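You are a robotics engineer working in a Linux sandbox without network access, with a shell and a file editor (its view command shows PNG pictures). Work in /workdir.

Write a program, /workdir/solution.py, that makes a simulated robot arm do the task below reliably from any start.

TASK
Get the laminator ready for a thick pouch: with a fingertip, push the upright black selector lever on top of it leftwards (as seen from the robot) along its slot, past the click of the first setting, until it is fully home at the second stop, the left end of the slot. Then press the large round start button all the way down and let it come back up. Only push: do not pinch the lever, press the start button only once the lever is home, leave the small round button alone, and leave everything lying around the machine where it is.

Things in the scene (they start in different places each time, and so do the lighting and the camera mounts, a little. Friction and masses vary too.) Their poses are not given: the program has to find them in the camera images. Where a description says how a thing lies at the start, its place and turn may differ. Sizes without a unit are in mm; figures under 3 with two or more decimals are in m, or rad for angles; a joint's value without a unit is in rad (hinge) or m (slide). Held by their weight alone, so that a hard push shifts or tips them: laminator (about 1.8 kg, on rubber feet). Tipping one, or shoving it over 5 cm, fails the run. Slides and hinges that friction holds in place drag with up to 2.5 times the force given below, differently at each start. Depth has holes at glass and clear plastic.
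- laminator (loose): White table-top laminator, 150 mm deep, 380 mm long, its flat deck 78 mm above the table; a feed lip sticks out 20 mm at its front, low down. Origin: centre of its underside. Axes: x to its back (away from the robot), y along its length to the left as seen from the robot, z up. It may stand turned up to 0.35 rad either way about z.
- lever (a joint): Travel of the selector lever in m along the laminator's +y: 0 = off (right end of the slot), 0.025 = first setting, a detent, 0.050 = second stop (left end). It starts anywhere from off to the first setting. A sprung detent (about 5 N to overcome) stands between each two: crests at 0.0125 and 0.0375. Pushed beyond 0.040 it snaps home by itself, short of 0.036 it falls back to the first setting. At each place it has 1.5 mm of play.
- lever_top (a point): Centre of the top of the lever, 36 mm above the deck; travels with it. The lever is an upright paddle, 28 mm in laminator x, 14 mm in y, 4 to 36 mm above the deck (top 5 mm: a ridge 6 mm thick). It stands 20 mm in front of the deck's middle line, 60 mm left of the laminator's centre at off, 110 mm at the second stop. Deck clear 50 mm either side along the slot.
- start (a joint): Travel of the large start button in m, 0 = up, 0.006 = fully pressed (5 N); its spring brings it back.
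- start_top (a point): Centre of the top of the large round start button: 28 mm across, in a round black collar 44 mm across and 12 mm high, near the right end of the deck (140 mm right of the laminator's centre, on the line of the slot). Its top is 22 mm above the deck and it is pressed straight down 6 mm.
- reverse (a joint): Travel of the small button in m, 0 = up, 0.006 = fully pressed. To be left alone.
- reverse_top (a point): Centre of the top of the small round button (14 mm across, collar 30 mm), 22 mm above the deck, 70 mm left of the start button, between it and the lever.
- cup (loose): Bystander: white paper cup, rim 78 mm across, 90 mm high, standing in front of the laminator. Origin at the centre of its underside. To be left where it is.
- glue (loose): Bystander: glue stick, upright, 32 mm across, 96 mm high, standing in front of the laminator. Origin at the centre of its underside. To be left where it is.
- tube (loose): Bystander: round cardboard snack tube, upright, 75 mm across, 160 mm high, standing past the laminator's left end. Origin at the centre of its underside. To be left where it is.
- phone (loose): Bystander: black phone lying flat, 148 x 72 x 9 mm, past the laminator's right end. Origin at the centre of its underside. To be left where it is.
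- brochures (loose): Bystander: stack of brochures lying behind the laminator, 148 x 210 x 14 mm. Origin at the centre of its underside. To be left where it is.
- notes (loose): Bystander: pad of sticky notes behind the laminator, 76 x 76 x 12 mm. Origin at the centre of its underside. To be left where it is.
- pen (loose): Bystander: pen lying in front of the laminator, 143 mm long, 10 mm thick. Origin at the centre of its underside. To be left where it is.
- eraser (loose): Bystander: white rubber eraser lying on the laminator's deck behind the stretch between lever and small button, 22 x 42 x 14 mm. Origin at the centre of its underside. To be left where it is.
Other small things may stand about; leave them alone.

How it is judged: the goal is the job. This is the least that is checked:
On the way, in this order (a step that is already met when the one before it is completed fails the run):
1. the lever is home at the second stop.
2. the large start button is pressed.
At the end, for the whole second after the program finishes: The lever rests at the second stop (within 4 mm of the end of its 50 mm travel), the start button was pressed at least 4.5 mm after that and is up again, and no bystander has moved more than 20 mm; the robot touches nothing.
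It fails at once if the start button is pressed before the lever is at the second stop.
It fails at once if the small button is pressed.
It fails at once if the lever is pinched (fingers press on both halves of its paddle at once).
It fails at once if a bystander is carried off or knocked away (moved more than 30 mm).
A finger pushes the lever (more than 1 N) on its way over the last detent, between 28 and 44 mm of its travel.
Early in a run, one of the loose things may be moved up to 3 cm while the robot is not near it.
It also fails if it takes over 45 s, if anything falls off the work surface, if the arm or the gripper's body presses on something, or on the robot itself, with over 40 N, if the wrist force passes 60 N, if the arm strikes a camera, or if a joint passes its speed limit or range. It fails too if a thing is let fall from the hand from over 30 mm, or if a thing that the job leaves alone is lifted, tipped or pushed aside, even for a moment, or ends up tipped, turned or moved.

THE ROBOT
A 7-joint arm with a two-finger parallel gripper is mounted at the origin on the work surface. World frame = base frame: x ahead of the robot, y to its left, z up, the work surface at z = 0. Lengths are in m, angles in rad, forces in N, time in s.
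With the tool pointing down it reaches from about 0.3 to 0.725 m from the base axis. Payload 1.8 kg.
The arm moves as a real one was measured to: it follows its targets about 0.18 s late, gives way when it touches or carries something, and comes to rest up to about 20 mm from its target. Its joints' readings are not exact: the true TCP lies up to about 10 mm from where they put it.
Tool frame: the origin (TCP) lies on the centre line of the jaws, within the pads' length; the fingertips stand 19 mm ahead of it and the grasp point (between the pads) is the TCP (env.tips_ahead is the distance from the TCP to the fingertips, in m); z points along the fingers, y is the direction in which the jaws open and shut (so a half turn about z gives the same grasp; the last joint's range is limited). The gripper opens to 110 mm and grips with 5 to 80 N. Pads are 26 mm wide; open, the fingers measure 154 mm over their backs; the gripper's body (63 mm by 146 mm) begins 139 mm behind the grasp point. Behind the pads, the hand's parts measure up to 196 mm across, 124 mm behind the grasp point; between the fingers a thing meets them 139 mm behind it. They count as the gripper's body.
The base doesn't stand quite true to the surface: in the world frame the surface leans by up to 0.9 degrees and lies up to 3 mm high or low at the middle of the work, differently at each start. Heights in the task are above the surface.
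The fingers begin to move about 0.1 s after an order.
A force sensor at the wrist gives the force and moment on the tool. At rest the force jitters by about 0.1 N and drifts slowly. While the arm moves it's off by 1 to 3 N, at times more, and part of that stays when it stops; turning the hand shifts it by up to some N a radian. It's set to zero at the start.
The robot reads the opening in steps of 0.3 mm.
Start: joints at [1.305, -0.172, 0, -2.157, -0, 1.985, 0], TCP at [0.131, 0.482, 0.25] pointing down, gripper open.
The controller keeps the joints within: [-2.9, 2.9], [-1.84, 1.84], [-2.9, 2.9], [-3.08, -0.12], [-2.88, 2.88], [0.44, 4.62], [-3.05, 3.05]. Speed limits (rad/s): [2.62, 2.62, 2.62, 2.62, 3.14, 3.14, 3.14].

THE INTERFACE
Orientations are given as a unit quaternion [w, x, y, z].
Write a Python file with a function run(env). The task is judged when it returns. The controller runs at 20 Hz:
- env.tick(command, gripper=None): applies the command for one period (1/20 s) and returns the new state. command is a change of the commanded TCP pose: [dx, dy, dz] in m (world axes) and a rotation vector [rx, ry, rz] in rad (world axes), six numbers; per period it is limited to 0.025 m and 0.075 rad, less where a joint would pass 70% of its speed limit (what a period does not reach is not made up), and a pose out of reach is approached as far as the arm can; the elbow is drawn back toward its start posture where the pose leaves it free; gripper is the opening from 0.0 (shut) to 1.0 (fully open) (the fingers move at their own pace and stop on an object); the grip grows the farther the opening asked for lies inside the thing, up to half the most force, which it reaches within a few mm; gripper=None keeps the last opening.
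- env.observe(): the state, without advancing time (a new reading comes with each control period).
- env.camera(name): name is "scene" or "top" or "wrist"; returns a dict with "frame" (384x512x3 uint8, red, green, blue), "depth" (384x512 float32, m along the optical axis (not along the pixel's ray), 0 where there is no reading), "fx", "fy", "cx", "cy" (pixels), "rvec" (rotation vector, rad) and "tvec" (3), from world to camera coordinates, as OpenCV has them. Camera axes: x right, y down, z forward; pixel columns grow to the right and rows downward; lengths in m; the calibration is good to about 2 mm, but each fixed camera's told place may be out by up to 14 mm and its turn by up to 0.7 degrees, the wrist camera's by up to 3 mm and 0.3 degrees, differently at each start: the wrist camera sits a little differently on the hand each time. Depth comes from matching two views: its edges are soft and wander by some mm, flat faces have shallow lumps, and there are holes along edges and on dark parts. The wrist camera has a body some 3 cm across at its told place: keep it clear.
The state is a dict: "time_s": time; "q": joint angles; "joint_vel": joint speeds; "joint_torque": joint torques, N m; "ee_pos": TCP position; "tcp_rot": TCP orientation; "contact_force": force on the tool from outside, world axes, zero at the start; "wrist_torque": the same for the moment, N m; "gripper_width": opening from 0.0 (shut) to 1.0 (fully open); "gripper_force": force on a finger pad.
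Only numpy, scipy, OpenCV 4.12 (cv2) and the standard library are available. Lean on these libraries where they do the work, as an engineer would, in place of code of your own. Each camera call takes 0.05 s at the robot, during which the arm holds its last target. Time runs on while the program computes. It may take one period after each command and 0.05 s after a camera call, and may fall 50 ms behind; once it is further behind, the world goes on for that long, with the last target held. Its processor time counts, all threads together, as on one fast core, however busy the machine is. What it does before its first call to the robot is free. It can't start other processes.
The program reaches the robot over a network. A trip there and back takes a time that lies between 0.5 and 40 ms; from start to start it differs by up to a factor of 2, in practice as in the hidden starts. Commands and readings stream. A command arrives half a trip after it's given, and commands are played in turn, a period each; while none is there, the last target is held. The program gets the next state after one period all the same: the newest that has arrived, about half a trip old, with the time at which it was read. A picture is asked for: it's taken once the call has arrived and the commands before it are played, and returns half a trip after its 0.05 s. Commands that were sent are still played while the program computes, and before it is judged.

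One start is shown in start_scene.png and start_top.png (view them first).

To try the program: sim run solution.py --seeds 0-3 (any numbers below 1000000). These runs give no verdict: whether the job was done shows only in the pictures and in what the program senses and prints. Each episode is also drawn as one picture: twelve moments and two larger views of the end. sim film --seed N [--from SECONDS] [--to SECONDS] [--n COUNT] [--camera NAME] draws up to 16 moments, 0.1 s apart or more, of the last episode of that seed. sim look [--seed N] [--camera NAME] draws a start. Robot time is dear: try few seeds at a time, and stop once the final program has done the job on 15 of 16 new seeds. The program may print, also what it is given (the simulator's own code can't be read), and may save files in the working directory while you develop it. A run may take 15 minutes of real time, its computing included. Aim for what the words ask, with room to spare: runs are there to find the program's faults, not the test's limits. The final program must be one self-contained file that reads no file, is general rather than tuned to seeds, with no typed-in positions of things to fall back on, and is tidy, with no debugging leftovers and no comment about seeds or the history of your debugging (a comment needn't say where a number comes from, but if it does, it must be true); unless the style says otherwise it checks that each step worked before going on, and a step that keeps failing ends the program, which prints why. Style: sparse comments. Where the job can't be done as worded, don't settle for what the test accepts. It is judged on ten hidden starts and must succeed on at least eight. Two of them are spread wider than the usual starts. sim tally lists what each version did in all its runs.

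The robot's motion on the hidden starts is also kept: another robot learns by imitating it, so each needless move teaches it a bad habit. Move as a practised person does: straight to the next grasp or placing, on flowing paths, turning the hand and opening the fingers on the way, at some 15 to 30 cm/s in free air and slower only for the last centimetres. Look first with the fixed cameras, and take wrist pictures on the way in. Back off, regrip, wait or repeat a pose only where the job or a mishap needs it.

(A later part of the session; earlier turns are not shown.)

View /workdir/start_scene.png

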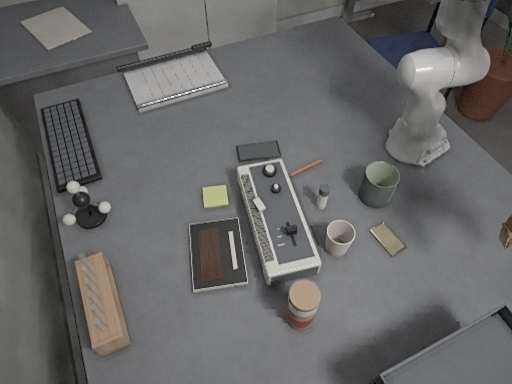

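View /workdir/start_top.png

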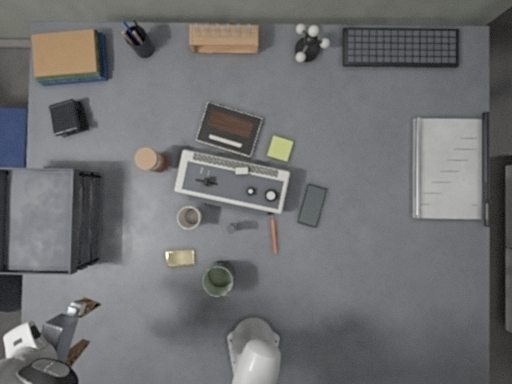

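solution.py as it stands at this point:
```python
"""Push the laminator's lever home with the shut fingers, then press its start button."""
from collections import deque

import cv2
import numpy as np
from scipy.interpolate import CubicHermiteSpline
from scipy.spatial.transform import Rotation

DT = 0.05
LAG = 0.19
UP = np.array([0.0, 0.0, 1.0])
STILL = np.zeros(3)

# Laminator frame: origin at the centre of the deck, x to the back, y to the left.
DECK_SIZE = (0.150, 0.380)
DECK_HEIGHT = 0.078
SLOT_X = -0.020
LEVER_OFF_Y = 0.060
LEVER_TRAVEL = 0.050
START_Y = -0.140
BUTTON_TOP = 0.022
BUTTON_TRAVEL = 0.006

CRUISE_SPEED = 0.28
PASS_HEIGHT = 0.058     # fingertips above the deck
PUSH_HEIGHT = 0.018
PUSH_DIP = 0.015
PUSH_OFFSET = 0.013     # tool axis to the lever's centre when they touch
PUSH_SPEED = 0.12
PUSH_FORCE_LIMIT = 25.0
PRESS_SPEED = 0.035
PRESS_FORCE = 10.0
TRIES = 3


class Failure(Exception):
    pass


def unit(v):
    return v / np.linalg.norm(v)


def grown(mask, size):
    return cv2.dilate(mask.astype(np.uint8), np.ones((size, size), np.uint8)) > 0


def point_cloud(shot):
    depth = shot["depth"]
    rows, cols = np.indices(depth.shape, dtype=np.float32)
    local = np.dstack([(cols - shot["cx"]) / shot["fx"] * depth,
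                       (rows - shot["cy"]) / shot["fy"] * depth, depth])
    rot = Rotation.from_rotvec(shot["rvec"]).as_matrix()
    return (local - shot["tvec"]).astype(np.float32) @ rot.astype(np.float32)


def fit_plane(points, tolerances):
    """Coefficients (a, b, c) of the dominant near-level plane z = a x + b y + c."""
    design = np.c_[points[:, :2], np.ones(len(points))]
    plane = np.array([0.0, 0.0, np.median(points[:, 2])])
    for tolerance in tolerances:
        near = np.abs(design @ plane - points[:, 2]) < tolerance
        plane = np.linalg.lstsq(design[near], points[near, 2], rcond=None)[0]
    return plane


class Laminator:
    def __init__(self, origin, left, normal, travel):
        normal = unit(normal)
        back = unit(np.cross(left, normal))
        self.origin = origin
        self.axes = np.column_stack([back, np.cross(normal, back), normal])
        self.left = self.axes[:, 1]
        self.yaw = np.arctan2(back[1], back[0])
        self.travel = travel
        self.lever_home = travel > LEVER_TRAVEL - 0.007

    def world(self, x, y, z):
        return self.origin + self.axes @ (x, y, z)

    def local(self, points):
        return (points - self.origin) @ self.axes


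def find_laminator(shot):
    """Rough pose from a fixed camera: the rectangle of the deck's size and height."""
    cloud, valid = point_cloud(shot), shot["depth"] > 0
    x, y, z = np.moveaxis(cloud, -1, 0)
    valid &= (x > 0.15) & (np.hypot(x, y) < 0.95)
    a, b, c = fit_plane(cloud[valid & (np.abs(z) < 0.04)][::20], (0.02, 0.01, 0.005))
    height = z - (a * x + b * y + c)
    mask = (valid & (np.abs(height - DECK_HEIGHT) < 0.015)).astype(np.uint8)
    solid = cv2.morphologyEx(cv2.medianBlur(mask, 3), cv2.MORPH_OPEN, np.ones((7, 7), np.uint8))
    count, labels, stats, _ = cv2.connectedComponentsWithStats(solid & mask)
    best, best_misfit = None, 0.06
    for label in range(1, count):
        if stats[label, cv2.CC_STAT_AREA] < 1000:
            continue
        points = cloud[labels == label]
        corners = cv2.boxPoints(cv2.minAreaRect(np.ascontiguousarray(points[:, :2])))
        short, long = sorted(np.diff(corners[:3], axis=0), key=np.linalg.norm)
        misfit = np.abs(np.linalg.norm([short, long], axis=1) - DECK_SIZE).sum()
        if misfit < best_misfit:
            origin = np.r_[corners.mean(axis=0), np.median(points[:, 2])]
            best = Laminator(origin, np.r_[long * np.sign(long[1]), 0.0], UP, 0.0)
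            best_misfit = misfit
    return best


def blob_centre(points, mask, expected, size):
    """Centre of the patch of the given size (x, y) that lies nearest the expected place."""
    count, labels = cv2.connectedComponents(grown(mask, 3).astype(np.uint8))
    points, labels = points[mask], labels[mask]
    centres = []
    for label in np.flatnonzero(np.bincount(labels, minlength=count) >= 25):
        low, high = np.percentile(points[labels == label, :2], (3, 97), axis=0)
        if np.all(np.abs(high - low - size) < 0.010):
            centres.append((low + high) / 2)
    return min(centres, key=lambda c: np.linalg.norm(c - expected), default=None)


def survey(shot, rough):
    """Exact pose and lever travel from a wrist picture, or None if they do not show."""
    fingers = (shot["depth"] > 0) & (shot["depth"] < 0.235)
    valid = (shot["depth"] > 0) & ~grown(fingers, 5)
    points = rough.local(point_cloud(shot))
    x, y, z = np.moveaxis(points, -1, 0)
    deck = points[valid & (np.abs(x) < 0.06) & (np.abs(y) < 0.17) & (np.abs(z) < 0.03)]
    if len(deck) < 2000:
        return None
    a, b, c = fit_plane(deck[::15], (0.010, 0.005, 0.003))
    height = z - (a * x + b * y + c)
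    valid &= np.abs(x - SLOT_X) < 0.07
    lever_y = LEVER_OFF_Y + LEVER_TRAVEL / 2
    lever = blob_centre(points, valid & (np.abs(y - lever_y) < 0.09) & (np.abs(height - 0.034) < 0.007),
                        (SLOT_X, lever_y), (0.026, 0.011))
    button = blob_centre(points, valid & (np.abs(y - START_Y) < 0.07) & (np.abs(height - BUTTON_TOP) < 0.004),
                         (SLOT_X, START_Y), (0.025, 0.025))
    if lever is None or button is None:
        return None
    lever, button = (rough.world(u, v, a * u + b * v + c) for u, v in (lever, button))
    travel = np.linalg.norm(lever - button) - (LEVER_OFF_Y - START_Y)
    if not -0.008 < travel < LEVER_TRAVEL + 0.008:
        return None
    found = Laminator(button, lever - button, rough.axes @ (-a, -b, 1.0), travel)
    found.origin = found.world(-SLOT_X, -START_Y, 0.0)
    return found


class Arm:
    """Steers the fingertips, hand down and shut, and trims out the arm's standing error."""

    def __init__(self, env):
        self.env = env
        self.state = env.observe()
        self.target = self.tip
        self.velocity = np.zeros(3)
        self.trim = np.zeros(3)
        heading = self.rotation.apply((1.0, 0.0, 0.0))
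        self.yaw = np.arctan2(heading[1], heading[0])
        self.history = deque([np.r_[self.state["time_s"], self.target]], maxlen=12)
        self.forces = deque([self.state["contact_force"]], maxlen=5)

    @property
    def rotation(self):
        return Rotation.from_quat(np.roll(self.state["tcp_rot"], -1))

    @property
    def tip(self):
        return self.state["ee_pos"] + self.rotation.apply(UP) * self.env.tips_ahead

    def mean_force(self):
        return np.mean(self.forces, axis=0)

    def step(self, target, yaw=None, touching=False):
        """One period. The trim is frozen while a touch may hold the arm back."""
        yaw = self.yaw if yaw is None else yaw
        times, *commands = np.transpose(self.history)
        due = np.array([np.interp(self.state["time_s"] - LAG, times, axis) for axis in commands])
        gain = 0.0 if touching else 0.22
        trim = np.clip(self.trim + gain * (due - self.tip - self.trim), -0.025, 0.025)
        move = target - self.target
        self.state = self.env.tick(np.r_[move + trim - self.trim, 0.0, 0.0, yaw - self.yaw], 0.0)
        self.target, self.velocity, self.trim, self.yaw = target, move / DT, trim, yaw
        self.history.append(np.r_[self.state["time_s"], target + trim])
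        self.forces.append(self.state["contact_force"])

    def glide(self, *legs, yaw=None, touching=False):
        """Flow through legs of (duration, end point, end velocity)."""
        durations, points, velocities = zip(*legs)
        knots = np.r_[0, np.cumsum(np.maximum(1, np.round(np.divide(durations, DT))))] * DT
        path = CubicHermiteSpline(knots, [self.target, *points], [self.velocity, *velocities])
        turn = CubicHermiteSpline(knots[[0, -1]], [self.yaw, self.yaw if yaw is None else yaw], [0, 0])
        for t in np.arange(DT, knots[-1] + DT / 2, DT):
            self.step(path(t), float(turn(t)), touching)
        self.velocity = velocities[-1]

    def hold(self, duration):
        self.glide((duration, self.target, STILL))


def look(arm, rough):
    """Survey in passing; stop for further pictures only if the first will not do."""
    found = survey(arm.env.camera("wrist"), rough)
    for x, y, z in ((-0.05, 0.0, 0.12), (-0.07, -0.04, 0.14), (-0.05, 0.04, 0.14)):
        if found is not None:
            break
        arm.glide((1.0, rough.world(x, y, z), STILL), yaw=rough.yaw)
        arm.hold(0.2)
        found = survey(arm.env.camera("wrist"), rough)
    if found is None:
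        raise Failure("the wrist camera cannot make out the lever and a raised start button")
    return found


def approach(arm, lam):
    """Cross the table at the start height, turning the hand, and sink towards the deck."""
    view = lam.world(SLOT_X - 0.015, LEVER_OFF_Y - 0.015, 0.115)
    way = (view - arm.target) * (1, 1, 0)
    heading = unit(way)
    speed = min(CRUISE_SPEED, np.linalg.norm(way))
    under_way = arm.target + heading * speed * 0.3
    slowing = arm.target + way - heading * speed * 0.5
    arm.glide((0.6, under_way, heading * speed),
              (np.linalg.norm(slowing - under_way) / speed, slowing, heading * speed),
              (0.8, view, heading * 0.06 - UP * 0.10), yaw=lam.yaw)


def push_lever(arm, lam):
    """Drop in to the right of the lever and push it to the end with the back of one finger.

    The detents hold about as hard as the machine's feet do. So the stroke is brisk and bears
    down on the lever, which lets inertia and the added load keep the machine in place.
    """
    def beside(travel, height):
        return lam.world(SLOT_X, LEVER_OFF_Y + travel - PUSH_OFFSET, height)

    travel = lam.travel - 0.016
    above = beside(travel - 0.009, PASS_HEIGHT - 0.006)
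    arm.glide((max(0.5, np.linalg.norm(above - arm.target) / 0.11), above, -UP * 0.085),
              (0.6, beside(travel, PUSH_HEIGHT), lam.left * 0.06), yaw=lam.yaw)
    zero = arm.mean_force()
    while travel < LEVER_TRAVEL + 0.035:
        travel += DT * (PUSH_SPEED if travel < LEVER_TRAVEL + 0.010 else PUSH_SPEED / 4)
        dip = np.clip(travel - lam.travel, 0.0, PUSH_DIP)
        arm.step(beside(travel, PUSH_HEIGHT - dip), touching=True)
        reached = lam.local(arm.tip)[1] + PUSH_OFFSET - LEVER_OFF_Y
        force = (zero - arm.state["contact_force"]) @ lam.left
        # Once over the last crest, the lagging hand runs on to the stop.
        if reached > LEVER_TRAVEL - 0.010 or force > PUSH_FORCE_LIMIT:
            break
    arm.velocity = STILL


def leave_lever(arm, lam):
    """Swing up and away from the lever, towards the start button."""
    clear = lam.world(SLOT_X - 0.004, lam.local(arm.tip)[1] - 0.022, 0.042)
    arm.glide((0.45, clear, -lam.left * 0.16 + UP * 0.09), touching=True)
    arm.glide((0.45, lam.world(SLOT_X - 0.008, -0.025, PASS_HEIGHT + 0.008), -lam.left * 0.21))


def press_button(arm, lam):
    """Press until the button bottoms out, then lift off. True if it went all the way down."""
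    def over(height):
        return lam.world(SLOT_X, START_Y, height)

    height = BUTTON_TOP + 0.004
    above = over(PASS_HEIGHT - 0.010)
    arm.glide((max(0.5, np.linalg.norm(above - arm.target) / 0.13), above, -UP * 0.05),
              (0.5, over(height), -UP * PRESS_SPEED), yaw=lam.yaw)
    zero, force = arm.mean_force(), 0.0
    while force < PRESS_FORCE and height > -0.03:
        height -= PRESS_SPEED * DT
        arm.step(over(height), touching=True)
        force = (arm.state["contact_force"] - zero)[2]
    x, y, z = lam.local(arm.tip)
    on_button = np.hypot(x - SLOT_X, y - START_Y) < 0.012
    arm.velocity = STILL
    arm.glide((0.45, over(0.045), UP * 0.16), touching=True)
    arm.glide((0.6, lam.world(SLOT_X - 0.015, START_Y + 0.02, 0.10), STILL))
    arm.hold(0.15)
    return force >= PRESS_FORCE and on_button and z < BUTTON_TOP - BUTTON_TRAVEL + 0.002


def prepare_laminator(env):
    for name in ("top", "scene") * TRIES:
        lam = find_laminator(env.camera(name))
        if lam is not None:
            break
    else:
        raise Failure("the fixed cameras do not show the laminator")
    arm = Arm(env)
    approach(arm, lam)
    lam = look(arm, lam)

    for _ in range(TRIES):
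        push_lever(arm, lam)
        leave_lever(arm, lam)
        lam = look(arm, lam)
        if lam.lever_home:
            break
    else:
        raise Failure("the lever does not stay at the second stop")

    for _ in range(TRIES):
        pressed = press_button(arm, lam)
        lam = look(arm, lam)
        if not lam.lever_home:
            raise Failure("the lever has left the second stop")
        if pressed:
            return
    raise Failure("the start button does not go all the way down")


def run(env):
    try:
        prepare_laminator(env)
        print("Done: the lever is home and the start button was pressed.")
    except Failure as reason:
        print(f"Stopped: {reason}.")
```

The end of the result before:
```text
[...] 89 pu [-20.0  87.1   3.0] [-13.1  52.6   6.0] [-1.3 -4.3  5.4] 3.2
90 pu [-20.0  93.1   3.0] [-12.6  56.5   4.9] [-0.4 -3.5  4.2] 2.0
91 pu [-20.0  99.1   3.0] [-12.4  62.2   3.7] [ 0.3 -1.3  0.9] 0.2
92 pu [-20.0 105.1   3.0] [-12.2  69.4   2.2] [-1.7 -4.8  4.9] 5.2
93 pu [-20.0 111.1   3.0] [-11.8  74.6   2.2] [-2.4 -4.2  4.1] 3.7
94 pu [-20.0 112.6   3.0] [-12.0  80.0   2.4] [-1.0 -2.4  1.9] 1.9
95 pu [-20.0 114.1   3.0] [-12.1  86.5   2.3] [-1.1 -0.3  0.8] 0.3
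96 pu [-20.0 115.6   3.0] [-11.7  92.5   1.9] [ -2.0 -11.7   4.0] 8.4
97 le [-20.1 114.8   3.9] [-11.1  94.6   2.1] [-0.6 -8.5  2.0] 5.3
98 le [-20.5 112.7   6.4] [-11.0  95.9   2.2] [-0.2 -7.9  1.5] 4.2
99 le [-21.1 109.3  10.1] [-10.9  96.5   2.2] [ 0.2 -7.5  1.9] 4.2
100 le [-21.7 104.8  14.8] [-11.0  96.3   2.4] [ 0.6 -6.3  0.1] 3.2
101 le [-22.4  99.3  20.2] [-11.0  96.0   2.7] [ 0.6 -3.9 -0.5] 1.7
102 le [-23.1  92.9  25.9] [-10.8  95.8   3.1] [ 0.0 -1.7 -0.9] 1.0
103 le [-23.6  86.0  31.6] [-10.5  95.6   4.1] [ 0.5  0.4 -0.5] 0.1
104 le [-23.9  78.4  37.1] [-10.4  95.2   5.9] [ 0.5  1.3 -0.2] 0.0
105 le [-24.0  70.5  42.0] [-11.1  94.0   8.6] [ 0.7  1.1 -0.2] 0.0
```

```bash
cd /workdir; python3 - <<'E'
s=open('solution.py').read()
def rep(a,b):
    global s
    assert a in s,a
    s=s.replace(a,b)
rep("PUSH_HEIGHT = 0.018","PUSH_HEIGHT = 0.020")
rep("np.clip(travel - lam.travel, 0.0","np.clip(travel - lam.travel - 0.002, 0.0")
rep("    way = (view","    view[:2] *= min(1.0, VIEW_REACH / np.linalg.norm(view[:2]))\n    way = (view")
rep("CRUISE_SPEED = 0.28\n","VIEW_REACH = 0.70\nCRUISE_SPEED = 0.28\n")
open('solution.py','w').write(s)
E
cat solution.py hook.py > dev.py; sim run dev.py --seeds 10-17 | grep -v 'survey (\|find_l\|printed\|drawn'; python3 pl.py 8
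```

View /workdir/a.png

```text
seed 10: ran (10.52 s)
  peaks (forces smoothed over 0.04 s; joint_speed as a share of its limit): {'wrist_N': 12.36, 'joint_speed': 0.21}
    Done: the lever is home and the start button was pressed.
seed 11: ran (10.92 s)
  peaks (forces smoothed over 0.04 s; joint_speed as a share of its limit): {'wrist_N': 11.65, 'joint_speed': 0.27}
    Done: the lever is home and the start button was pressed.
seed 12: ran (10.62 s)
  peaks (forces smoothed over 0.04 s; joint_speed as a share of its limit): {'wrist_N': 15.07, 'joint_speed': 0.31}
    Done: the lever is home and the start button was pressed.
seed 13: ran (10.42 s)
  peaks (forces smoothed over 0.04 s; joint_speed as a share of its limit): {'wrist_N': 12.07, 'joint_speed': 0.19}
    Done: the lever is home and the start button was pressed.
seed 14: ran (10.72 s)
  peaks (forces smoothed over 0.04 s; joint_speed as a share of its limit): {'wrist_N': 12.5, 'joint_speed': 0.25}
    Done: the lever is home and the start button was pressed.
seed 15: ran (10.65 s)
  peaks (forces smoothed over 0.04 s; joint_speed as a share of its limit): {'wrist_N': 12.05, 'joint_speed': 0.2}
    Done: the lever is home and the start button was pressed.
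seed 16: ran (11.01 s)
  peaks (forces smoothed over 0.04 s; joint_speed as a share of its limit): {'wrist_N': 12.2, 'joint_speed': 0.21}
    Done: the lever is home and the start button was pressed.
seed 17: ran (10.62 s)
  peaks (forces smoothed over 0.04 s; joint_speed as a share of its limit): {'wrist_N': 14.07, 'joint_speed': 0.2}
    Done: the lever is home and the start button was pressed.
8 run
o [574.6 -26.8] tv 24 gap 27 x [-0.6  8.6] z [ 7.4 20.9] ymax 92.6 Fdet 6.8 Fmax 11.1 shift [-0.0  4.1 -0.0] small 66 btn [ 2.4  2.4 13.8] F 12.3 n 3 3
o [655.2   0.0] tv 25 gap 23 x [-4.1  0.6] z [16.3 22.7] ymax 97.7 Fdet 8.1 Fmax 16.4 shift [ 0.1  0.2 -0.3] small 69 btn [-1.9 -1.0 10.4] F 10.7 n 3 3
o [601.2 130.8] tv 2 gap 26 x [-6.8 -2.4] z [11.2 22.9] ymax 98.9 Fdet 7.5 Fmax 14.5 shift [-0.8  2.4 -0.7] small 69 btn [ 1.6  0.0 10.6] F 11.4 n 3 3
o [595.1 -83.1] tv 24 gap 30 x [ 1.4 10.3] z [ 5.3 21.0] ymax 95.4 Fdet 7.3 Fmax 9.7 shift [0.3 3.3 0.0] small 64 btn [ 3.7  2.2 13.5] F 11.5 n 3 3
o [ 507.5 -148.2] tv 26 gap 26 x [-0.6  7.8] z [ 4.5 21.4] ymax 97.5 Fdet 5.3 Fmax 15.5 shift [0.4 6.2 0.1] small 68 btn [ 0.8  1.5 12.4] F 12.8 n 3 3
o [619.1 -98.7] tv 1 gap 25 x [-2.7  3.7] z [11.2 22.1] ymax 99.0 Fdet 5.7 Fmax 14.9 shift [ 1.1  4.0 -0.2] small 69 btn [2.3 0.3 9.7] F 10.9 n 3 3
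o [575.4 -90.1] tv 22 gap 26 x [0.9 5.1] z [15.2 22.6] ymax 98.2 Fdet 7.7 Fmax 17.0 shift [ 0.1  0.9 -0.6] small 69 btn [ 4.6 -0.5  8.8] F 12.1 n 3 3
o [607.3   4.9] tv 20 gap 27 x [0.6 6.3] z [ 9.9 20.6] ymax 97.0 Fdet 5.7 Fmax 11.4 shift [ 0.5  5.7 -0.3] small 71 btn [1.3 2.8 9.6] F 11.6 n 3 3
```

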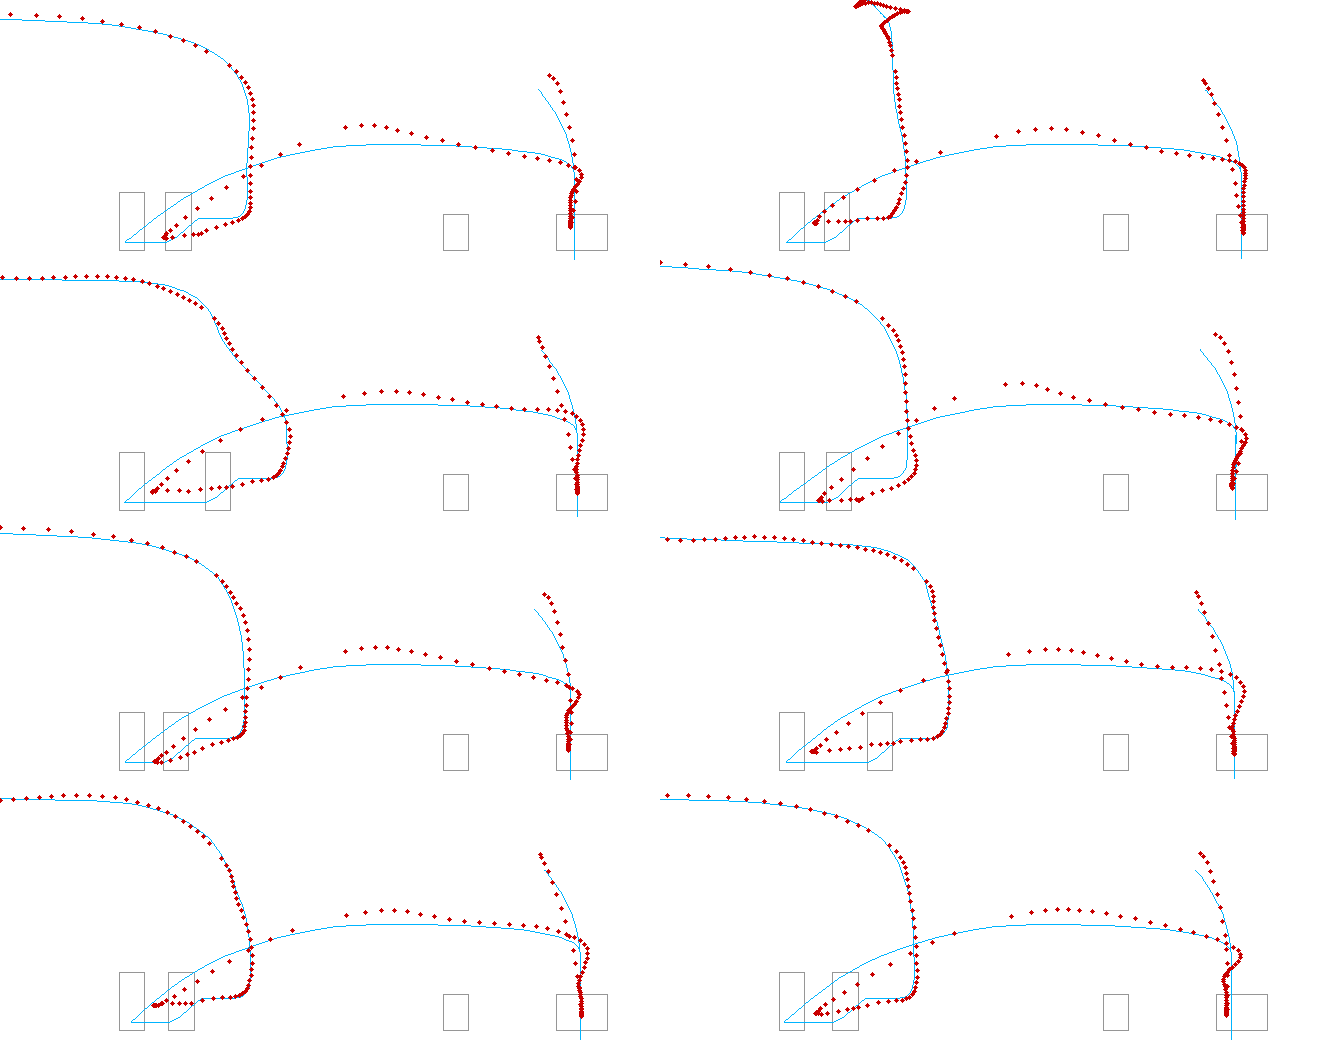

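```bash
cd /workdir; cat > mg.py <<'E'
import pickle,glob,sys,numpy as np,cv2,solution as so
np.set_printoptions(precision=0,suppress=True,linewidth=200)
bc=so.blob_centre;out=[]
def b(points,mask,e,size):
    r=bc(points,mask,e,size)
    if r is not None:
        p=points[mask];p=p[np.linalg.norm(p[:,:2]-r,axis=1)<.025];lo,hi=np.percentile(p[:,:2],(3,97),axis=0);out.append('%d:%s'%(len(p),(hi-lo)*1e3))
    return r
so.blob_centre=b
for f in sorted(glob.glob('data/r_*'))[-int(sys.argv[1]):]:
    L,S=pickle.load(open(f,'rb'));out.clear()
    lam=so.find_laminator(S[0][1]);P=so.point_cloud(S[0][1])[S[0][1]['depth']>0];lams=[]
    for s in S[1:]:lam=so.survey(s[1],lam);lams.append(lam)
    tips=np.array([l[4] for l in L]);P=P[(P[:,2]>.03)&(np.hypot(*(P[:,:2]-tips[0,:2]).T)>.16)&(P[:,2]<.4)&(np.hypot(*P[:,:2].T)>.2)]
    cl=min([t[2]-np.percentile(P[k,2],99) for t,l in zip(tips,L) if l[0]=='approach' and (k:=np.hypot(*(P[:,:2]-t[:2]).T)<.08).sum()>5])
    i=[j for j,l in enumerate(L) if l[0]=='press_button' and l[5]];z=lams[1].local(tips[i])[:,2]*1e3;F=np.array([L[j][1]['contact_force'][2] for j in i])-np.mean([l[1]['contact_force'][2] for l in L[i[0]-5:i[0]]])
    j=[j for j,l in enumerate(L) if l[0]=='push_lever' and l[5]];y=lams[0].local(tips[j])[:,1]*1e3-46;g=np.array([L[k][1]['gripper_force'] for k in j])
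    print(*out,'clear %.0f stroke %.1f'%(cl*1e3,z[np.argmax(F>1.3)]-z.min()),'pad',g[(y>27)&(y<40)],'tv',[round(l.travel*1e3) for l in lams])
E
python3 mg.py 8
```

```bash
cd /workdir; sim film --seed 14 --from 3.6 --to 9.6 --n 16 --camera wrist; cat solution.py
```

```text
253:[27. 12.] 401:[23. 24.] 418:[27. 13.] 539:[23. 23.] 339:[27. 11.] 404:[23. 23.] clear 85 stroke 5.5 pad [4. 3. 2.] tv [24, 48, 48]
286:[25. 13.] 429:[23. 23.] 429:[27. 13.] 562:[24. 23.] 360:[26. 13.] 439:[23. 23.] clear 99 stroke 5.9 pad [2. 7. 5. 4.] tv [25, 49, 49]
272:[27. 12.] 390:[22. 23.] 417:[26. 13.] 573:[23. 24.] 332:[26. 13.] 418:[23. 23.] clear 97 stroke 5.9 pad [7. 4.] tv [2, 49, 50]
250:[24. 13.] 413:[23. 23.] 404:[26. 13.] 554:[22. 24.] 312:[25. 12.] 395:[22. 22.] clear 99 stroke 5.9 pad [3. 3. 2.] tv [24, 49, 49]
252:[26. 12.] 391:[22. 23.] 433:[27. 13.] 563:[23. 23.] 329:[26. 12.] 413:[22. 23.] clear 101 stroke 5.3 pad [4. 3. 1.] tv [26, 49, 49]
264:[25. 12.] 408:[23. 23.] 385:[26. 12.] 578:[22. 24.] 308:[25. 14.] 410:[22. 23.] clear 102 stroke 5.9 pad [5. 3.] tv [1, 49, 49]
286:[26. 11.] 438:[22. 24.] 411:[26. 13.] 564:[23. 23.] 327:[26. 11.] 404:[23. 23.] clear 97 stroke 6.3 pad [8. 5. 4.] tv [22, 48, 48]
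293:[26. 13.] 402:[23. 23.] 452:[26. 14.] 579:[23. 24.] 342:[27. 12.] 385:[22. 22.] clear 101 stroke 5.8 pad [6. 4. 3. 1.] tv [20, 48, 48]
```

```text
picture: /workdir/pics/part_0_14.png
"""Push the laminator's lever home with the shut fingers, then press its start button."""
from collections import deque

import cv2
import numpy as np
from scipy.interpolate import CubicHermiteSpline
from scipy.spatial.transform import Rotation

DT = 0.05
LAG = 0.19
UP = np.array([0.0, 0.0, 1.0])
STILL = np.zeros(3)

# Laminator frame: origin at the centre of the deck, x to the back, y to the left.
DECK_SIZE = (0.150, 0.380)
DECK_HEIGHT = 0.078
SLOT_X = -0.020
LEVER_OFF_Y = 0.060
LEVER_TRAVEL = 0.050
START_Y = -0.140
BUTTON_TOP = 0.022
BUTTON_TRAVEL = 0.006

VIEW_REACH = 0.70
CRUISE_SPEED = 0.28
PASS_HEIGHT = 0.058     # fingertips above the deck
PUSH_HEIGHT = 0.020
PUSH_DIP = 0.015
PUSH_OFFSET = 0.013     # tool axis to the lever's centre when they touch
PUSH_SPEED = 0.12
PUSH_FORCE_LIMIT = 25.0
PRESS_SPEED = 0.035
PRESS_FORCE = 10.0
TRIES = 3


class Failure(Exception):
    pass


def unit(v):
    return v / np.linalg.norm(v)


def grown(mask, size):
    return cv2.dilate(mask.astype(np.uint8), np.ones((size, size), np.uint8)) > 0


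def point_cloud(shot):
    depth = shot["depth"]
    rows, cols = np.indices(depth.shape, dtype=np.float32)
    local = np.dstack([(cols - shot["cx"]) / shot["fx"] * depth,
                       (rows - shot["cy"]) / shot["fy"] * depth, depth])
    rot = Rotation.from_rotvec(shot["rvec"]).as_matrix()
    return (local - shot["tvec"]).astype(np.float32) @ rot.astype(np.float32)


def fit_plane(points, tolerances):
    """Coefficients (a, b, c) of the dominant near-level plane z = a x + b y + c."""
    design = np.c_[points[:, :2], np.ones(len(points))]
    plane = np.array([0.0, 0.0, np.median(points[:, 2])])
    for tolerance in tolerances:
        near = np.abs(design @ plane - points[:, 2]) < tolerance
        plane = np.linalg.lstsq(design[near], points[near, 2], rcond=None)[0]
    return plane


class Laminator:
    def __init__(self, origin, left, normal, travel):
        normal = unit(normal)
        back = unit(np.cross(left, normal))
        self.origin = origin
        self.axes = np.column_stack([back, np.cross(normal, back), normal])
        self.left = self.axes[:, 1]
        self.yaw = np.arctan2(back[1], back[0])
        self.travel = travel
        self.lever_home = travel > LEVER_TRAVEL - 0.007

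    def world(self, x, y, z):
        return self.origin + self.axes @ (x, y, z)

    def local(self, points):
        return (points - self.origin) @ self.axes


def find_laminator(shot):
    """Rough pose from a fixed camera: the rectangle of the deck's size and height."""
    cloud, valid = point_cloud(shot), shot["depth"] > 0
    x, y, z = np.moveaxis(cloud, -1, 0)
    valid &= (x > 0.15) & (np.hypot(x, y) < 0.95)
    a, b, c = fit_plane(cloud[valid & (np.abs(z) < 0.04)][::20], (0.02, 0.01, 0.005))
    height = z - (a * x + b * y + c)
    mask = (valid & (np.abs(height - DECK_HEIGHT) < 0.015)).astype(np.uint8)
    solid = cv2.morphologyEx(cv2.medianBlur(mask, 3), cv2.MORPH_OPEN, np.ones((7, 7), np.uint8))
    count, labels, stats, _ = cv2.connectedComponentsWithStats(solid & mask)
    best, best_misfit = None, 0.06
    for label in range(1, count):
        if stats[label, cv2.CC_STAT_AREA] < 1000:
            continue
        points = cloud[labels == label]
        corners = cv2.boxPoints(cv2.minAreaRect(np.ascontiguousarray(points[:, :2])))
        short, long = sorted(np.diff(corners[:3], axis=0), key=np.linalg.norm)
        misfit = np.abs(np.linalg.norm([short, long], axis=1) - DECK_SIZE).sum()
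        if misfit < best_misfit:
            origin = np.r_[corners.mean(axis=0), np.median(points[:, 2])]
            best = Laminator(origin, np.r_[long * np.sign(long[1]), 0.0], UP, 0.0)
            best_misfit = misfit
    return best


def blob_centre(points, mask, expected, size):
    """Centre of the patch of the given size (x, y) that lies nearest the expected place."""
    count, labels = cv2.connectedComponents(grown(mask, 3).astype(np.uint8))
    points, labels = points[mask], labels[mask]
    centres = []
    for label in np.flatnonzero(np.bincount(labels, minlength=count) >= 25):
        low, high = np.percentile(points[labels == label, :2], (3, 97), axis=0)
        if np.all(np.abs(high - low - size) < 0.010):
            centres.append((low + high) / 2)
    return min(centres, key=lambda c: np.linalg.norm(c - expected), default=None)


def survey(shot, rough):
    """Exact pose and lever travel from a wrist picture, or None if they do not show."""
    fingers = (shot["depth"] > 0) & (shot["depth"] < 0.235)
    valid = (shot["depth"] > 0) & ~grown(fingers, 5)
    points = rough.local(point_cloud(shot))
    x, y, z = np.moveaxis(points, -1, 0)
    deck = points[valid & (np.abs(x) < 0.06) & (np.abs(y) < 0.17) & (np.abs(z) < 0.03)]
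    if len(deck) < 2000:
        return None
    a, b, c = fit_plane(deck[::15], (0.010, 0.005, 0.003))
    height = z - (a * x + b * y + c)
    valid &= np.abs(x - SLOT_X) < 0.07
    lever_y = LEVER_OFF_Y + LEVER_TRAVEL / 2
    lever = blob_centre(points, valid & (np.abs(y - lever_y) < 0.09) & (np.abs(height - 0.034) < 0.007),
                        (SLOT_X, lever_y), (0.026, 0.011))
    button = blob_centre(points, valid & (np.abs(y - START_Y) < 0.07) & (np.abs(height - BUTTON_TOP) < 0.004),
                         (SLOT_X, START_Y), (0.025, 0.025))
    if lever is None or button is None:
        return None
    lever, button = (rough.world(u, v, a * u + b * v + c) for u, v in (lever, button))
    travel = np.linalg.norm(lever - button) - (LEVER_OFF_Y - START_Y)
    if not -0.008 < travel < LEVER_TRAVEL + 0.008:
        return None
    found = Laminator(button, lever - button, rough.axes @ (-a, -b, 1.0), travel)
    found.origin = found.world(-SLOT_X, -START_Y, 0.0)
    return found


class Arm:
    """Steers the fingertips, hand down and shut, and trims out the arm's standing error."""

    def __init__(self, env):
        self.env = env
        self.state = env.observe()
        self.target = self.tip
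        self.velocity = np.zeros(3)
        self.trim = np.zeros(3)
        heading = self.rotation.apply((1.0, 0.0, 0.0))
        self.yaw = np.arctan2(heading[1], heading[0])
        self.history = deque([np.r_[self.state["time_s"], self.target]], maxlen=12)
        self.forces = deque([self.state["contact_force"]], maxlen=5)

    @property
    def rotation(self):
        return Rotation.from_quat(np.roll(self.state["tcp_rot"], -1))

    @property
    def tip(self):
        return self.state["ee_pos"] + self.rotation.apply(UP) * self.env.tips_ahead

    def mean_force(self):
        return np.mean(self.forces, axis=0)

    def step(self, target, yaw=None, touching=False):
        """One period. The trim is frozen while a touch may hold the arm back."""
        yaw = self.yaw if yaw is None else yaw
        times, *commands = np.transpose(self.history)
        due = np.array([np.interp(self.state["time_s"] - LAG, times, axis) for axis in commands])
        gain = 0.0 if touching else 0.22
        trim = np.clip(self.trim + gain * (due - self.tip - self.trim), -0.025, 0.025)
        move = target - self.target
        self.state = self.env.tick(np.r_[move + trim - self.trim, 0.0, 0.0, yaw - self.yaw], 0.0)
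        self.target, self.velocity, self.trim, self.yaw = target, move / DT, trim, yaw
        self.history.append(np.r_[self.state["time_s"], target + trim])
        self.forces.append(self.state["contact_force"])

    def glide(self, *legs, yaw=None, touching=False):
        """Flow through legs of (duration, end point, end velocity)."""
        durations, points, velocities = zip(*legs)
        knots = np.r_[0, np.cumsum(np.maximum(1, np.round(np.divide(durations, DT))))] * DT
        path = CubicHermiteSpline(knots, [self.target, *points], [self.velocity, *velocities])
        turn = CubicHermiteSpline(knots[[0, -1]], [self.yaw, self.yaw if yaw is None else yaw], [0, 0])
        for t in np.arange(DT, knots[-1] + DT / 2, DT):
            self.step(path(t), float(turn(t)), touching)
        self.velocity = velocities[-1]

    def hold(self, duration):
        self.glide((duration, self.target, STILL))


def look(arm, rough):
    """Survey in passing; stop for further pictures only if the first will not do."""
    found = survey(arm.env.camera("wrist"), rough)
    for x, y, z in ((-0.05, 0.0, 0.12), (-0.07, -0.04, 0.14), (-0.05, 0.04, 0.14)):
        if found is not None:
            break
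        arm.glide((1.0, rough.world(x, y, z), STILL), yaw=rough.yaw)
        arm.hold(0.2)
        found = survey(arm.env.camera("wrist"), rough)
    if found is None:
        raise Failure("the wrist camera cannot make out the lever and a raised start button")
    return found


def approach(arm, lam):
    """Cross the table at the start height, turning the hand, and sink towards the deck."""
    view = lam.world(SLOT_X - 0.015, LEVER_OFF_Y - 0.015, 0.115)
    view[:2] *= min(1.0, VIEW_REACH / np.linalg.norm(view[:2]))
    way = (view - arm.target) * (1, 1, 0)
    heading = unit(way)
    speed = min(CRUISE_SPEED, np.linalg.norm(way))
    under_way = arm.target + heading * speed * 0.3
    slowing = arm.target + way - heading * speed * 0.5
    arm.glide((0.6, under_way, heading * speed),
              (np.linalg.norm(slowing - under_way) / speed, slowing, heading * speed),
              (0.8, view, heading * 0.06 - UP * 0.10), yaw=lam.yaw)


def push_lever(arm, lam):
    """Drop in to the right of the lever and push it to the end with the back of one finger.

    The detents hold about as hard as the machine's feet do. So the stroke is brisk and bears
    down on the lever, which lets inertia and the added load keep the machine in place.
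    """
    def beside(travel, height):
        return lam.world(SLOT_X, LEVER_OFF_Y + travel - PUSH_OFFSET, height)

    travel = lam.travel - 0.016
    above = beside(travel - 0.009, PASS_HEIGHT - 0.006)
    arm.glide((max(0.5, np.linalg.norm(above - arm.target) / 0.11), above, -UP * 0.085),
              (0.6, beside(travel, PUSH_HEIGHT), lam.left * 0.06), yaw=lam.yaw)
    zero = arm.mean_force()
    while travel < LEVER_TRAVEL + 0.035:
        travel += DT * (PUSH_SPEED if travel < LEVER_TRAVEL + 0.010 else PUSH_SPEED / 4)
        dip = np.clip(travel - lam.travel - 0.002, 0.0, PUSH_DIP)
        arm.step(beside(travel, PUSH_HEIGHT - dip), touching=True)
        reached = lam.local(arm.tip)[1] + PUSH_OFFSET - LEVER_OFF_Y
        force = (zero - arm.state["contact_force"]) @ lam.left
        # Once over the last crest, the lagging hand runs on to the stop.
        if reached > LEVER_TRAVEL - 0.010 or force > PUSH_FORCE_LIMIT:
            break
    arm.velocity = STILL


def leave_lever(arm, lam):
    """Swing up and away from the lever, towards the start button."""
    clear = lam.world(SLOT_X - 0.004, lam.local(arm.tip)[1] - 0.022, 0.042)
    arm.glide((0.45, clear, -lam.left * 0.16 + UP * 0.09), touching=True)
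    arm.glide((0.45, lam.world(SLOT_X - 0.008, -0.025, PASS_HEIGHT + 0.008), -lam.left * 0.21))


def press_button(arm, lam):
    """Press until the button bottoms out, then lift off. True if it went all the way down."""
    def over(height):
        return lam.world(SLOT_X, START_Y, height)

    height = BUTTON_TOP + 0.004
    above = over(PASS_HEIGHT - 0.010)
    arm.glide((max(0.5, np.linalg.norm(above - arm.target) / 0.13), above, -UP * 0.05),
              (0.5, over(height), -UP * PRESS_SPEED), yaw=lam.yaw)
    zero, force = arm.mean_force(), 0.0
    while force < PRESS_FORCE and height > -0.03:
        height -= PRESS_SPEED * DT
        arm.step(over(height), touching=True)
        force = (arm.state["contact_force"] - zero)[2]
    x, y, z = lam.local(arm.tip)
    on_button = np.hypot(x - SLOT_X, y - START_Y) < 0.012
    arm.velocity = STILL
    arm.glide((0.45, over(0.045), UP * 0.16), touching=True)
    arm.glide((0.6, lam.world(SLOT_X - 0.015, START_Y + 0.02, 0.10), STILL))
    arm.hold(0.15)
    return force >= PRESS_FORCE and on_button and z < BUTTON_TOP - BUTTON_TRAVEL + 0.002


def prepare_laminator(env):
    for name in ("top", "scene") * TRIES:
        lam = find_laminator(env.camera(name))
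        if lam is not None:
            break
    else:
        raise Failure("the fixed cameras do not show the laminator")
    arm = Arm(env)
    approach(arm, lam)
    lam = look(arm, lam)

    for _ in range(TRIES):
        push_lever(arm, lam)
        leave_lever(arm, lam)
        lam = look(arm, lam)
        if lam.lever_home:
            break
    else:
        raise Failure("the lever does not stay at the second stop")

    for _ in range(TRIES):
        pressed = press_button(arm, lam)
        lam = look(arm, lam)
        if not lam.lever_home:
            raise Failure("the lever has left the second stop")
        if pressed:
            return
    raise Failure("the start button does not go all the way down")


def run(env):
    try:
        prepare_laminator(env)
        print("Done: the lever is home and the start button was pressed.")
    except Failure as reason:
        print(f"Stopped: {reason}.")
```

View /workdir/pics/part_0_14.png

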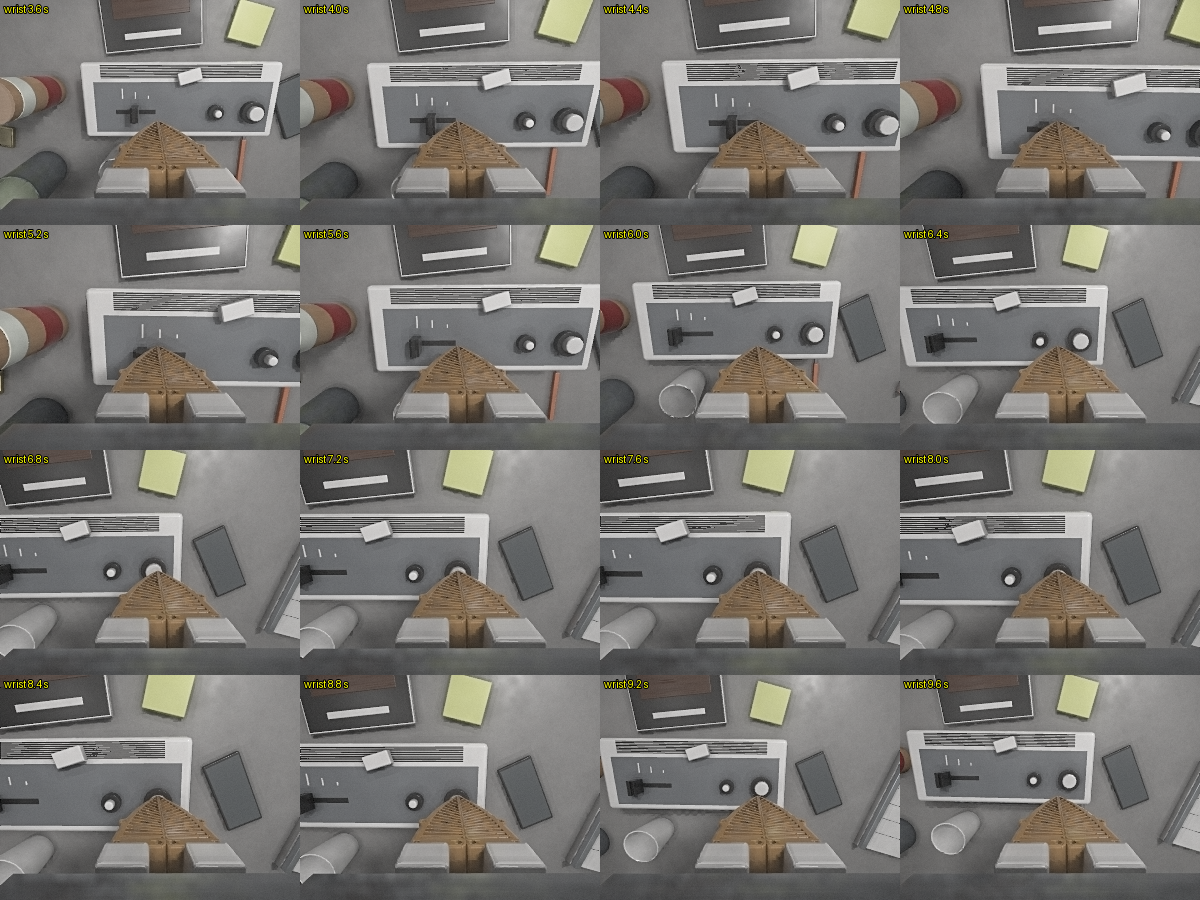

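```bash
cd /workdir; sim run dev.py --seeds 100-105 | grep -v 'survey (\|find_l\|printed\|drawn'; python3 pl.py 6; python3 mg.py 6; sim run solution.py --seeds 106-107; sim tally
```

```text
seed 100: ran (10.45 s)
  peaks (forces smoothed over 0.04 s; joint_speed as a share of its limit): {'wrist_N': 14.65, 'joint_speed': 0.19}
    Done: the lever is home and the start button was pressed.
seed 101: ran (10.76 s)
  peaks (forces smoothed over 0.04 s; joint_speed as a share of its limit): {'wrist_N': 13.78, 'joint_speed': 0.3}
    Done: the lever is home and the start button was pressed.
seed 102: ran (9.62 s)
  peaks (forces smoothed over 0.04 s; joint_speed as a share of its limit): {'wrist_N': 11.54, 'joint_speed': 0.15}
    Done: the lever is home and the start button was pressed.
seed 103: ran (11.11 s)
  peaks (forces smoothed over 0.04 s; joint_speed as a share of its limit): {'wrist_N': 11.78, 'joint_speed': 0.23}
    Done: the lever is home and the start button was pressed.
seed 104: ran (10.67 s)
  peaks (forces smoothed over 0.04 s; joint_speed as a share of its limit): {'wrist_N': 11.16, 'joint_speed': 0.21}
    Done: the lever is home and the start button was pressed.
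seed 105: ran (10.32 s)
  peaks (forces smoothed over 0.04 s; joint_speed as a share of its limit): {'wrist_N': 14.04, 'joint_speed': 0.19}
    Done: the lever is home and the start button was pressed.
6 run
o [479.7 207.9] tv 24 gap 25 x [-0.8  2.5] z [13.4 22.4] ymax 96.3 Fdet 5.2 Fmax 11.8 shift [-0.3  2.7 -0.5] small 70 btn [ 3.8 -1.6 14.3] F 11.4 n 3 3
o [ 668.6 -146.5] tv 22 gap 26 x [5.5 7.2] z [14.8 23.0] ymax 98.4 Fdet 7.6 Fmax 13.1 shift [-0.3  1.0 -0.7] small 69 btn [-0.2  3.7 11.4] F 10.6 n 3 3
o [568.3  14.0] tv 25 gap 25 x [1.1 4.8] z [13.9 22.0] ymax 96.6 Fdet 6.2 Fmax 18.8 shift [-0.1  0.5 -0.2] small 69 btn [ 5.3 -1.1 11.5] F 11.7 n 3 3
o [654.5 -44.7] tv 24 gap 22 x [-7.2  1.4] z [14.4 21.5] ymax 98.0 Fdet 7.1 Fmax 19.1 shift [ 0.6  1.7 -0.2] small 70 btn [-1.9 -1.0 11.1] F 10.9 n 3 3
o [482.4  -6.8] tv 23 gap 26 x [-1.1  2.8] z [12.6 21.2] ymax 99.3 Fdet 6.2 Fmax 17.0 shift [-1.4  1.3 -0.5] small 71 btn [ 5.2 -2.9 11.4] F 13.6 n 3 3
o [506.3 -88.2] tv -0 gap 24 x [-3.5  1.8] z [ 8.0 20.6] ymax 98.6 Fdet 6.0 Fmax 13.2 shift [ 0.8  6.0 -0.5] small 70 btn [ 2.0 -0.8 10.6] F 10.6 n 3 3
248:[26. 12.] 376:[23. 23.] 452:[27. 14.] 572:[22. 23.] 338:[26. 12.] 405:[23. 22.] clear 77 stroke 6.5 pad [5. 3. 4.] tv [24, 49, 49]
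299:[26. 14.] 412:[22. 23.] 413:[27. 12.] 578:[23. 23.] 327:[26. 13.] 402:[23. 22.] clear 99 stroke 6.6 pad [1. 6. 5. 5. 4.] tv [22, 48, 49]
274:[26. 12.] 419:[23. 23.] 428:[27. 13.] 578:[23. 23.] 326:[26. 14.] 414:[23. 23.] clear 100 stroke 5.8 pad [7. 4. 3.] tv [25, 49, 49]
287:[26. 12.] 428:[23. 24.] 424:[26. 13.] 557:[23. 23.] 321:[26. 12.] 422:[23. 23.] clear 100 stroke 5.3 pad [6. 6. 4.] tv [24, 49, 50]
264:[25. 12.] 405:[23. 23.] 430:[26. 14.] 589:[22. 23.] 335:[26. 13.] 400:[22. 22.] clear 103 stroke 6.6 pad [3. 6. 4.] tv [23, 49, 49]
293:[25. 13.] 435:[22. 24.] 428:[26. 13.] 565:[23. 23.] 315:[26. 14.] 395:[23. 22.] clear 100 stroke 5.6 pad [5. 3. 1.] tv [0, 49, 49]
seed 106: ran (10.87 s)
  peaks (forces smoothed over 0.04 s; joint_speed as a share of its limit): {'wrist_N': 12.7, 'joint_speed': 0.22}
  printed:
    Done: the lever is home and the start button was pressed.
seed 107: ran (10.22 s)
  peaks (forces smoothed over 0.04 s; joint_speed as a share of its limit): {'wrist_N': 13.72, 'joint_speed': 0.19}
  printed:
    Done: the lever is home and the start button was pressed.
seed 106 drawn, picture: /workdir/pics/film_32_106.png
seed 107 drawn, picture: /workdir/pics/film_32_107.png
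2 run
version 1, cap.py: 6 runs, on seeds 0-5; peak wrist force 0 N, highest fall 0 mm, largest shift of a thing to be left alone 0 mm
version 2, cap2.py: 2 runs, on seeds 0-1; peak wrist force 4 N, highest fall 0 mm, largest shift of a thing to be left alone 0 mm
version 3, dev.py: 2 runs, on seeds 0-1; peak wrist force 15 N, highest fall 0 mm, largest shift of a thing to be left alone 3 mm
version 4, dev.py: 4 runs, on seeds 0-3; peak wrist force 12 N, highest fall 0 mm, largest shift of a thing to be left alone 63 mm
version 5, dev.py: 2 runs, on seeds 0,3; peak wrist force 15 N, highest fall 0 mm, largest shift of a thing to be left alone 5 mm
version 6, dev.py: 14 runs, on seeds 10-17,100-105; peak wrist force 15 N, highest fall 0 mm, largest shift of a thing to be left alone 6 mm
version 7, solution.py as it stands: 2 runs, on seeds 106-107; peak wrist force 14 N, highest fall 0 mm, largest shift of a thing to be left alone 2 mm
```

View /workdir/pics/film_32_107.png

```bash
cd /workdir; cat solution.py hook.py | cmp - dev.py && echo same; mkdir -p dev && mv cap*.py v*.py off.py idn.py tr.py pl.py mg.py hook.py dev.py a.png b.png data dev/; rm -rf __pycache__; ls
```

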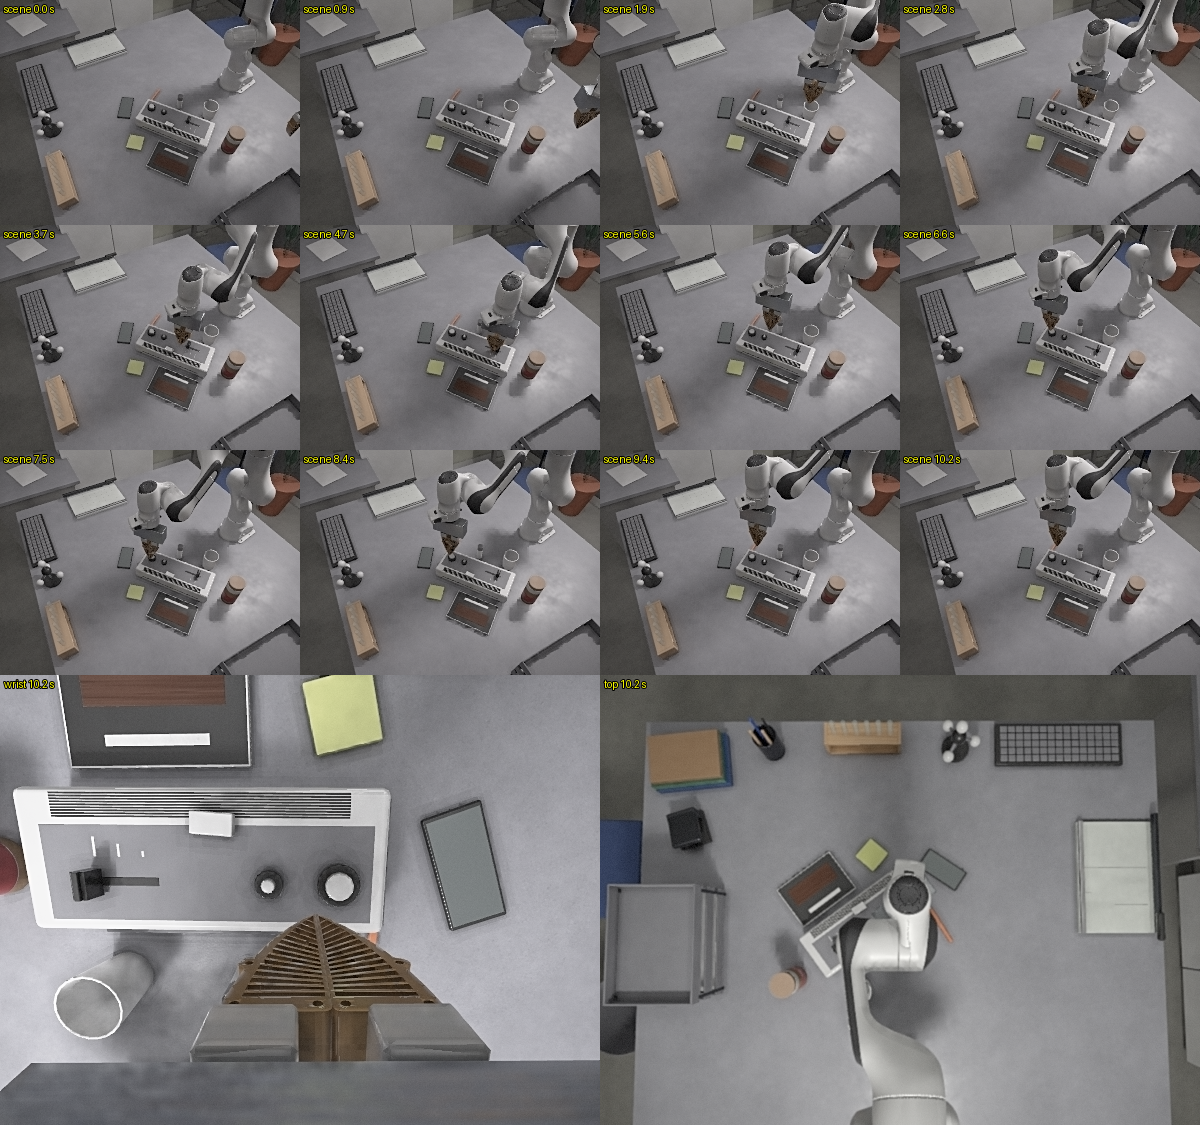

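```text
same
dev
pics
solution.py
start_scene.png
start_top.png
```

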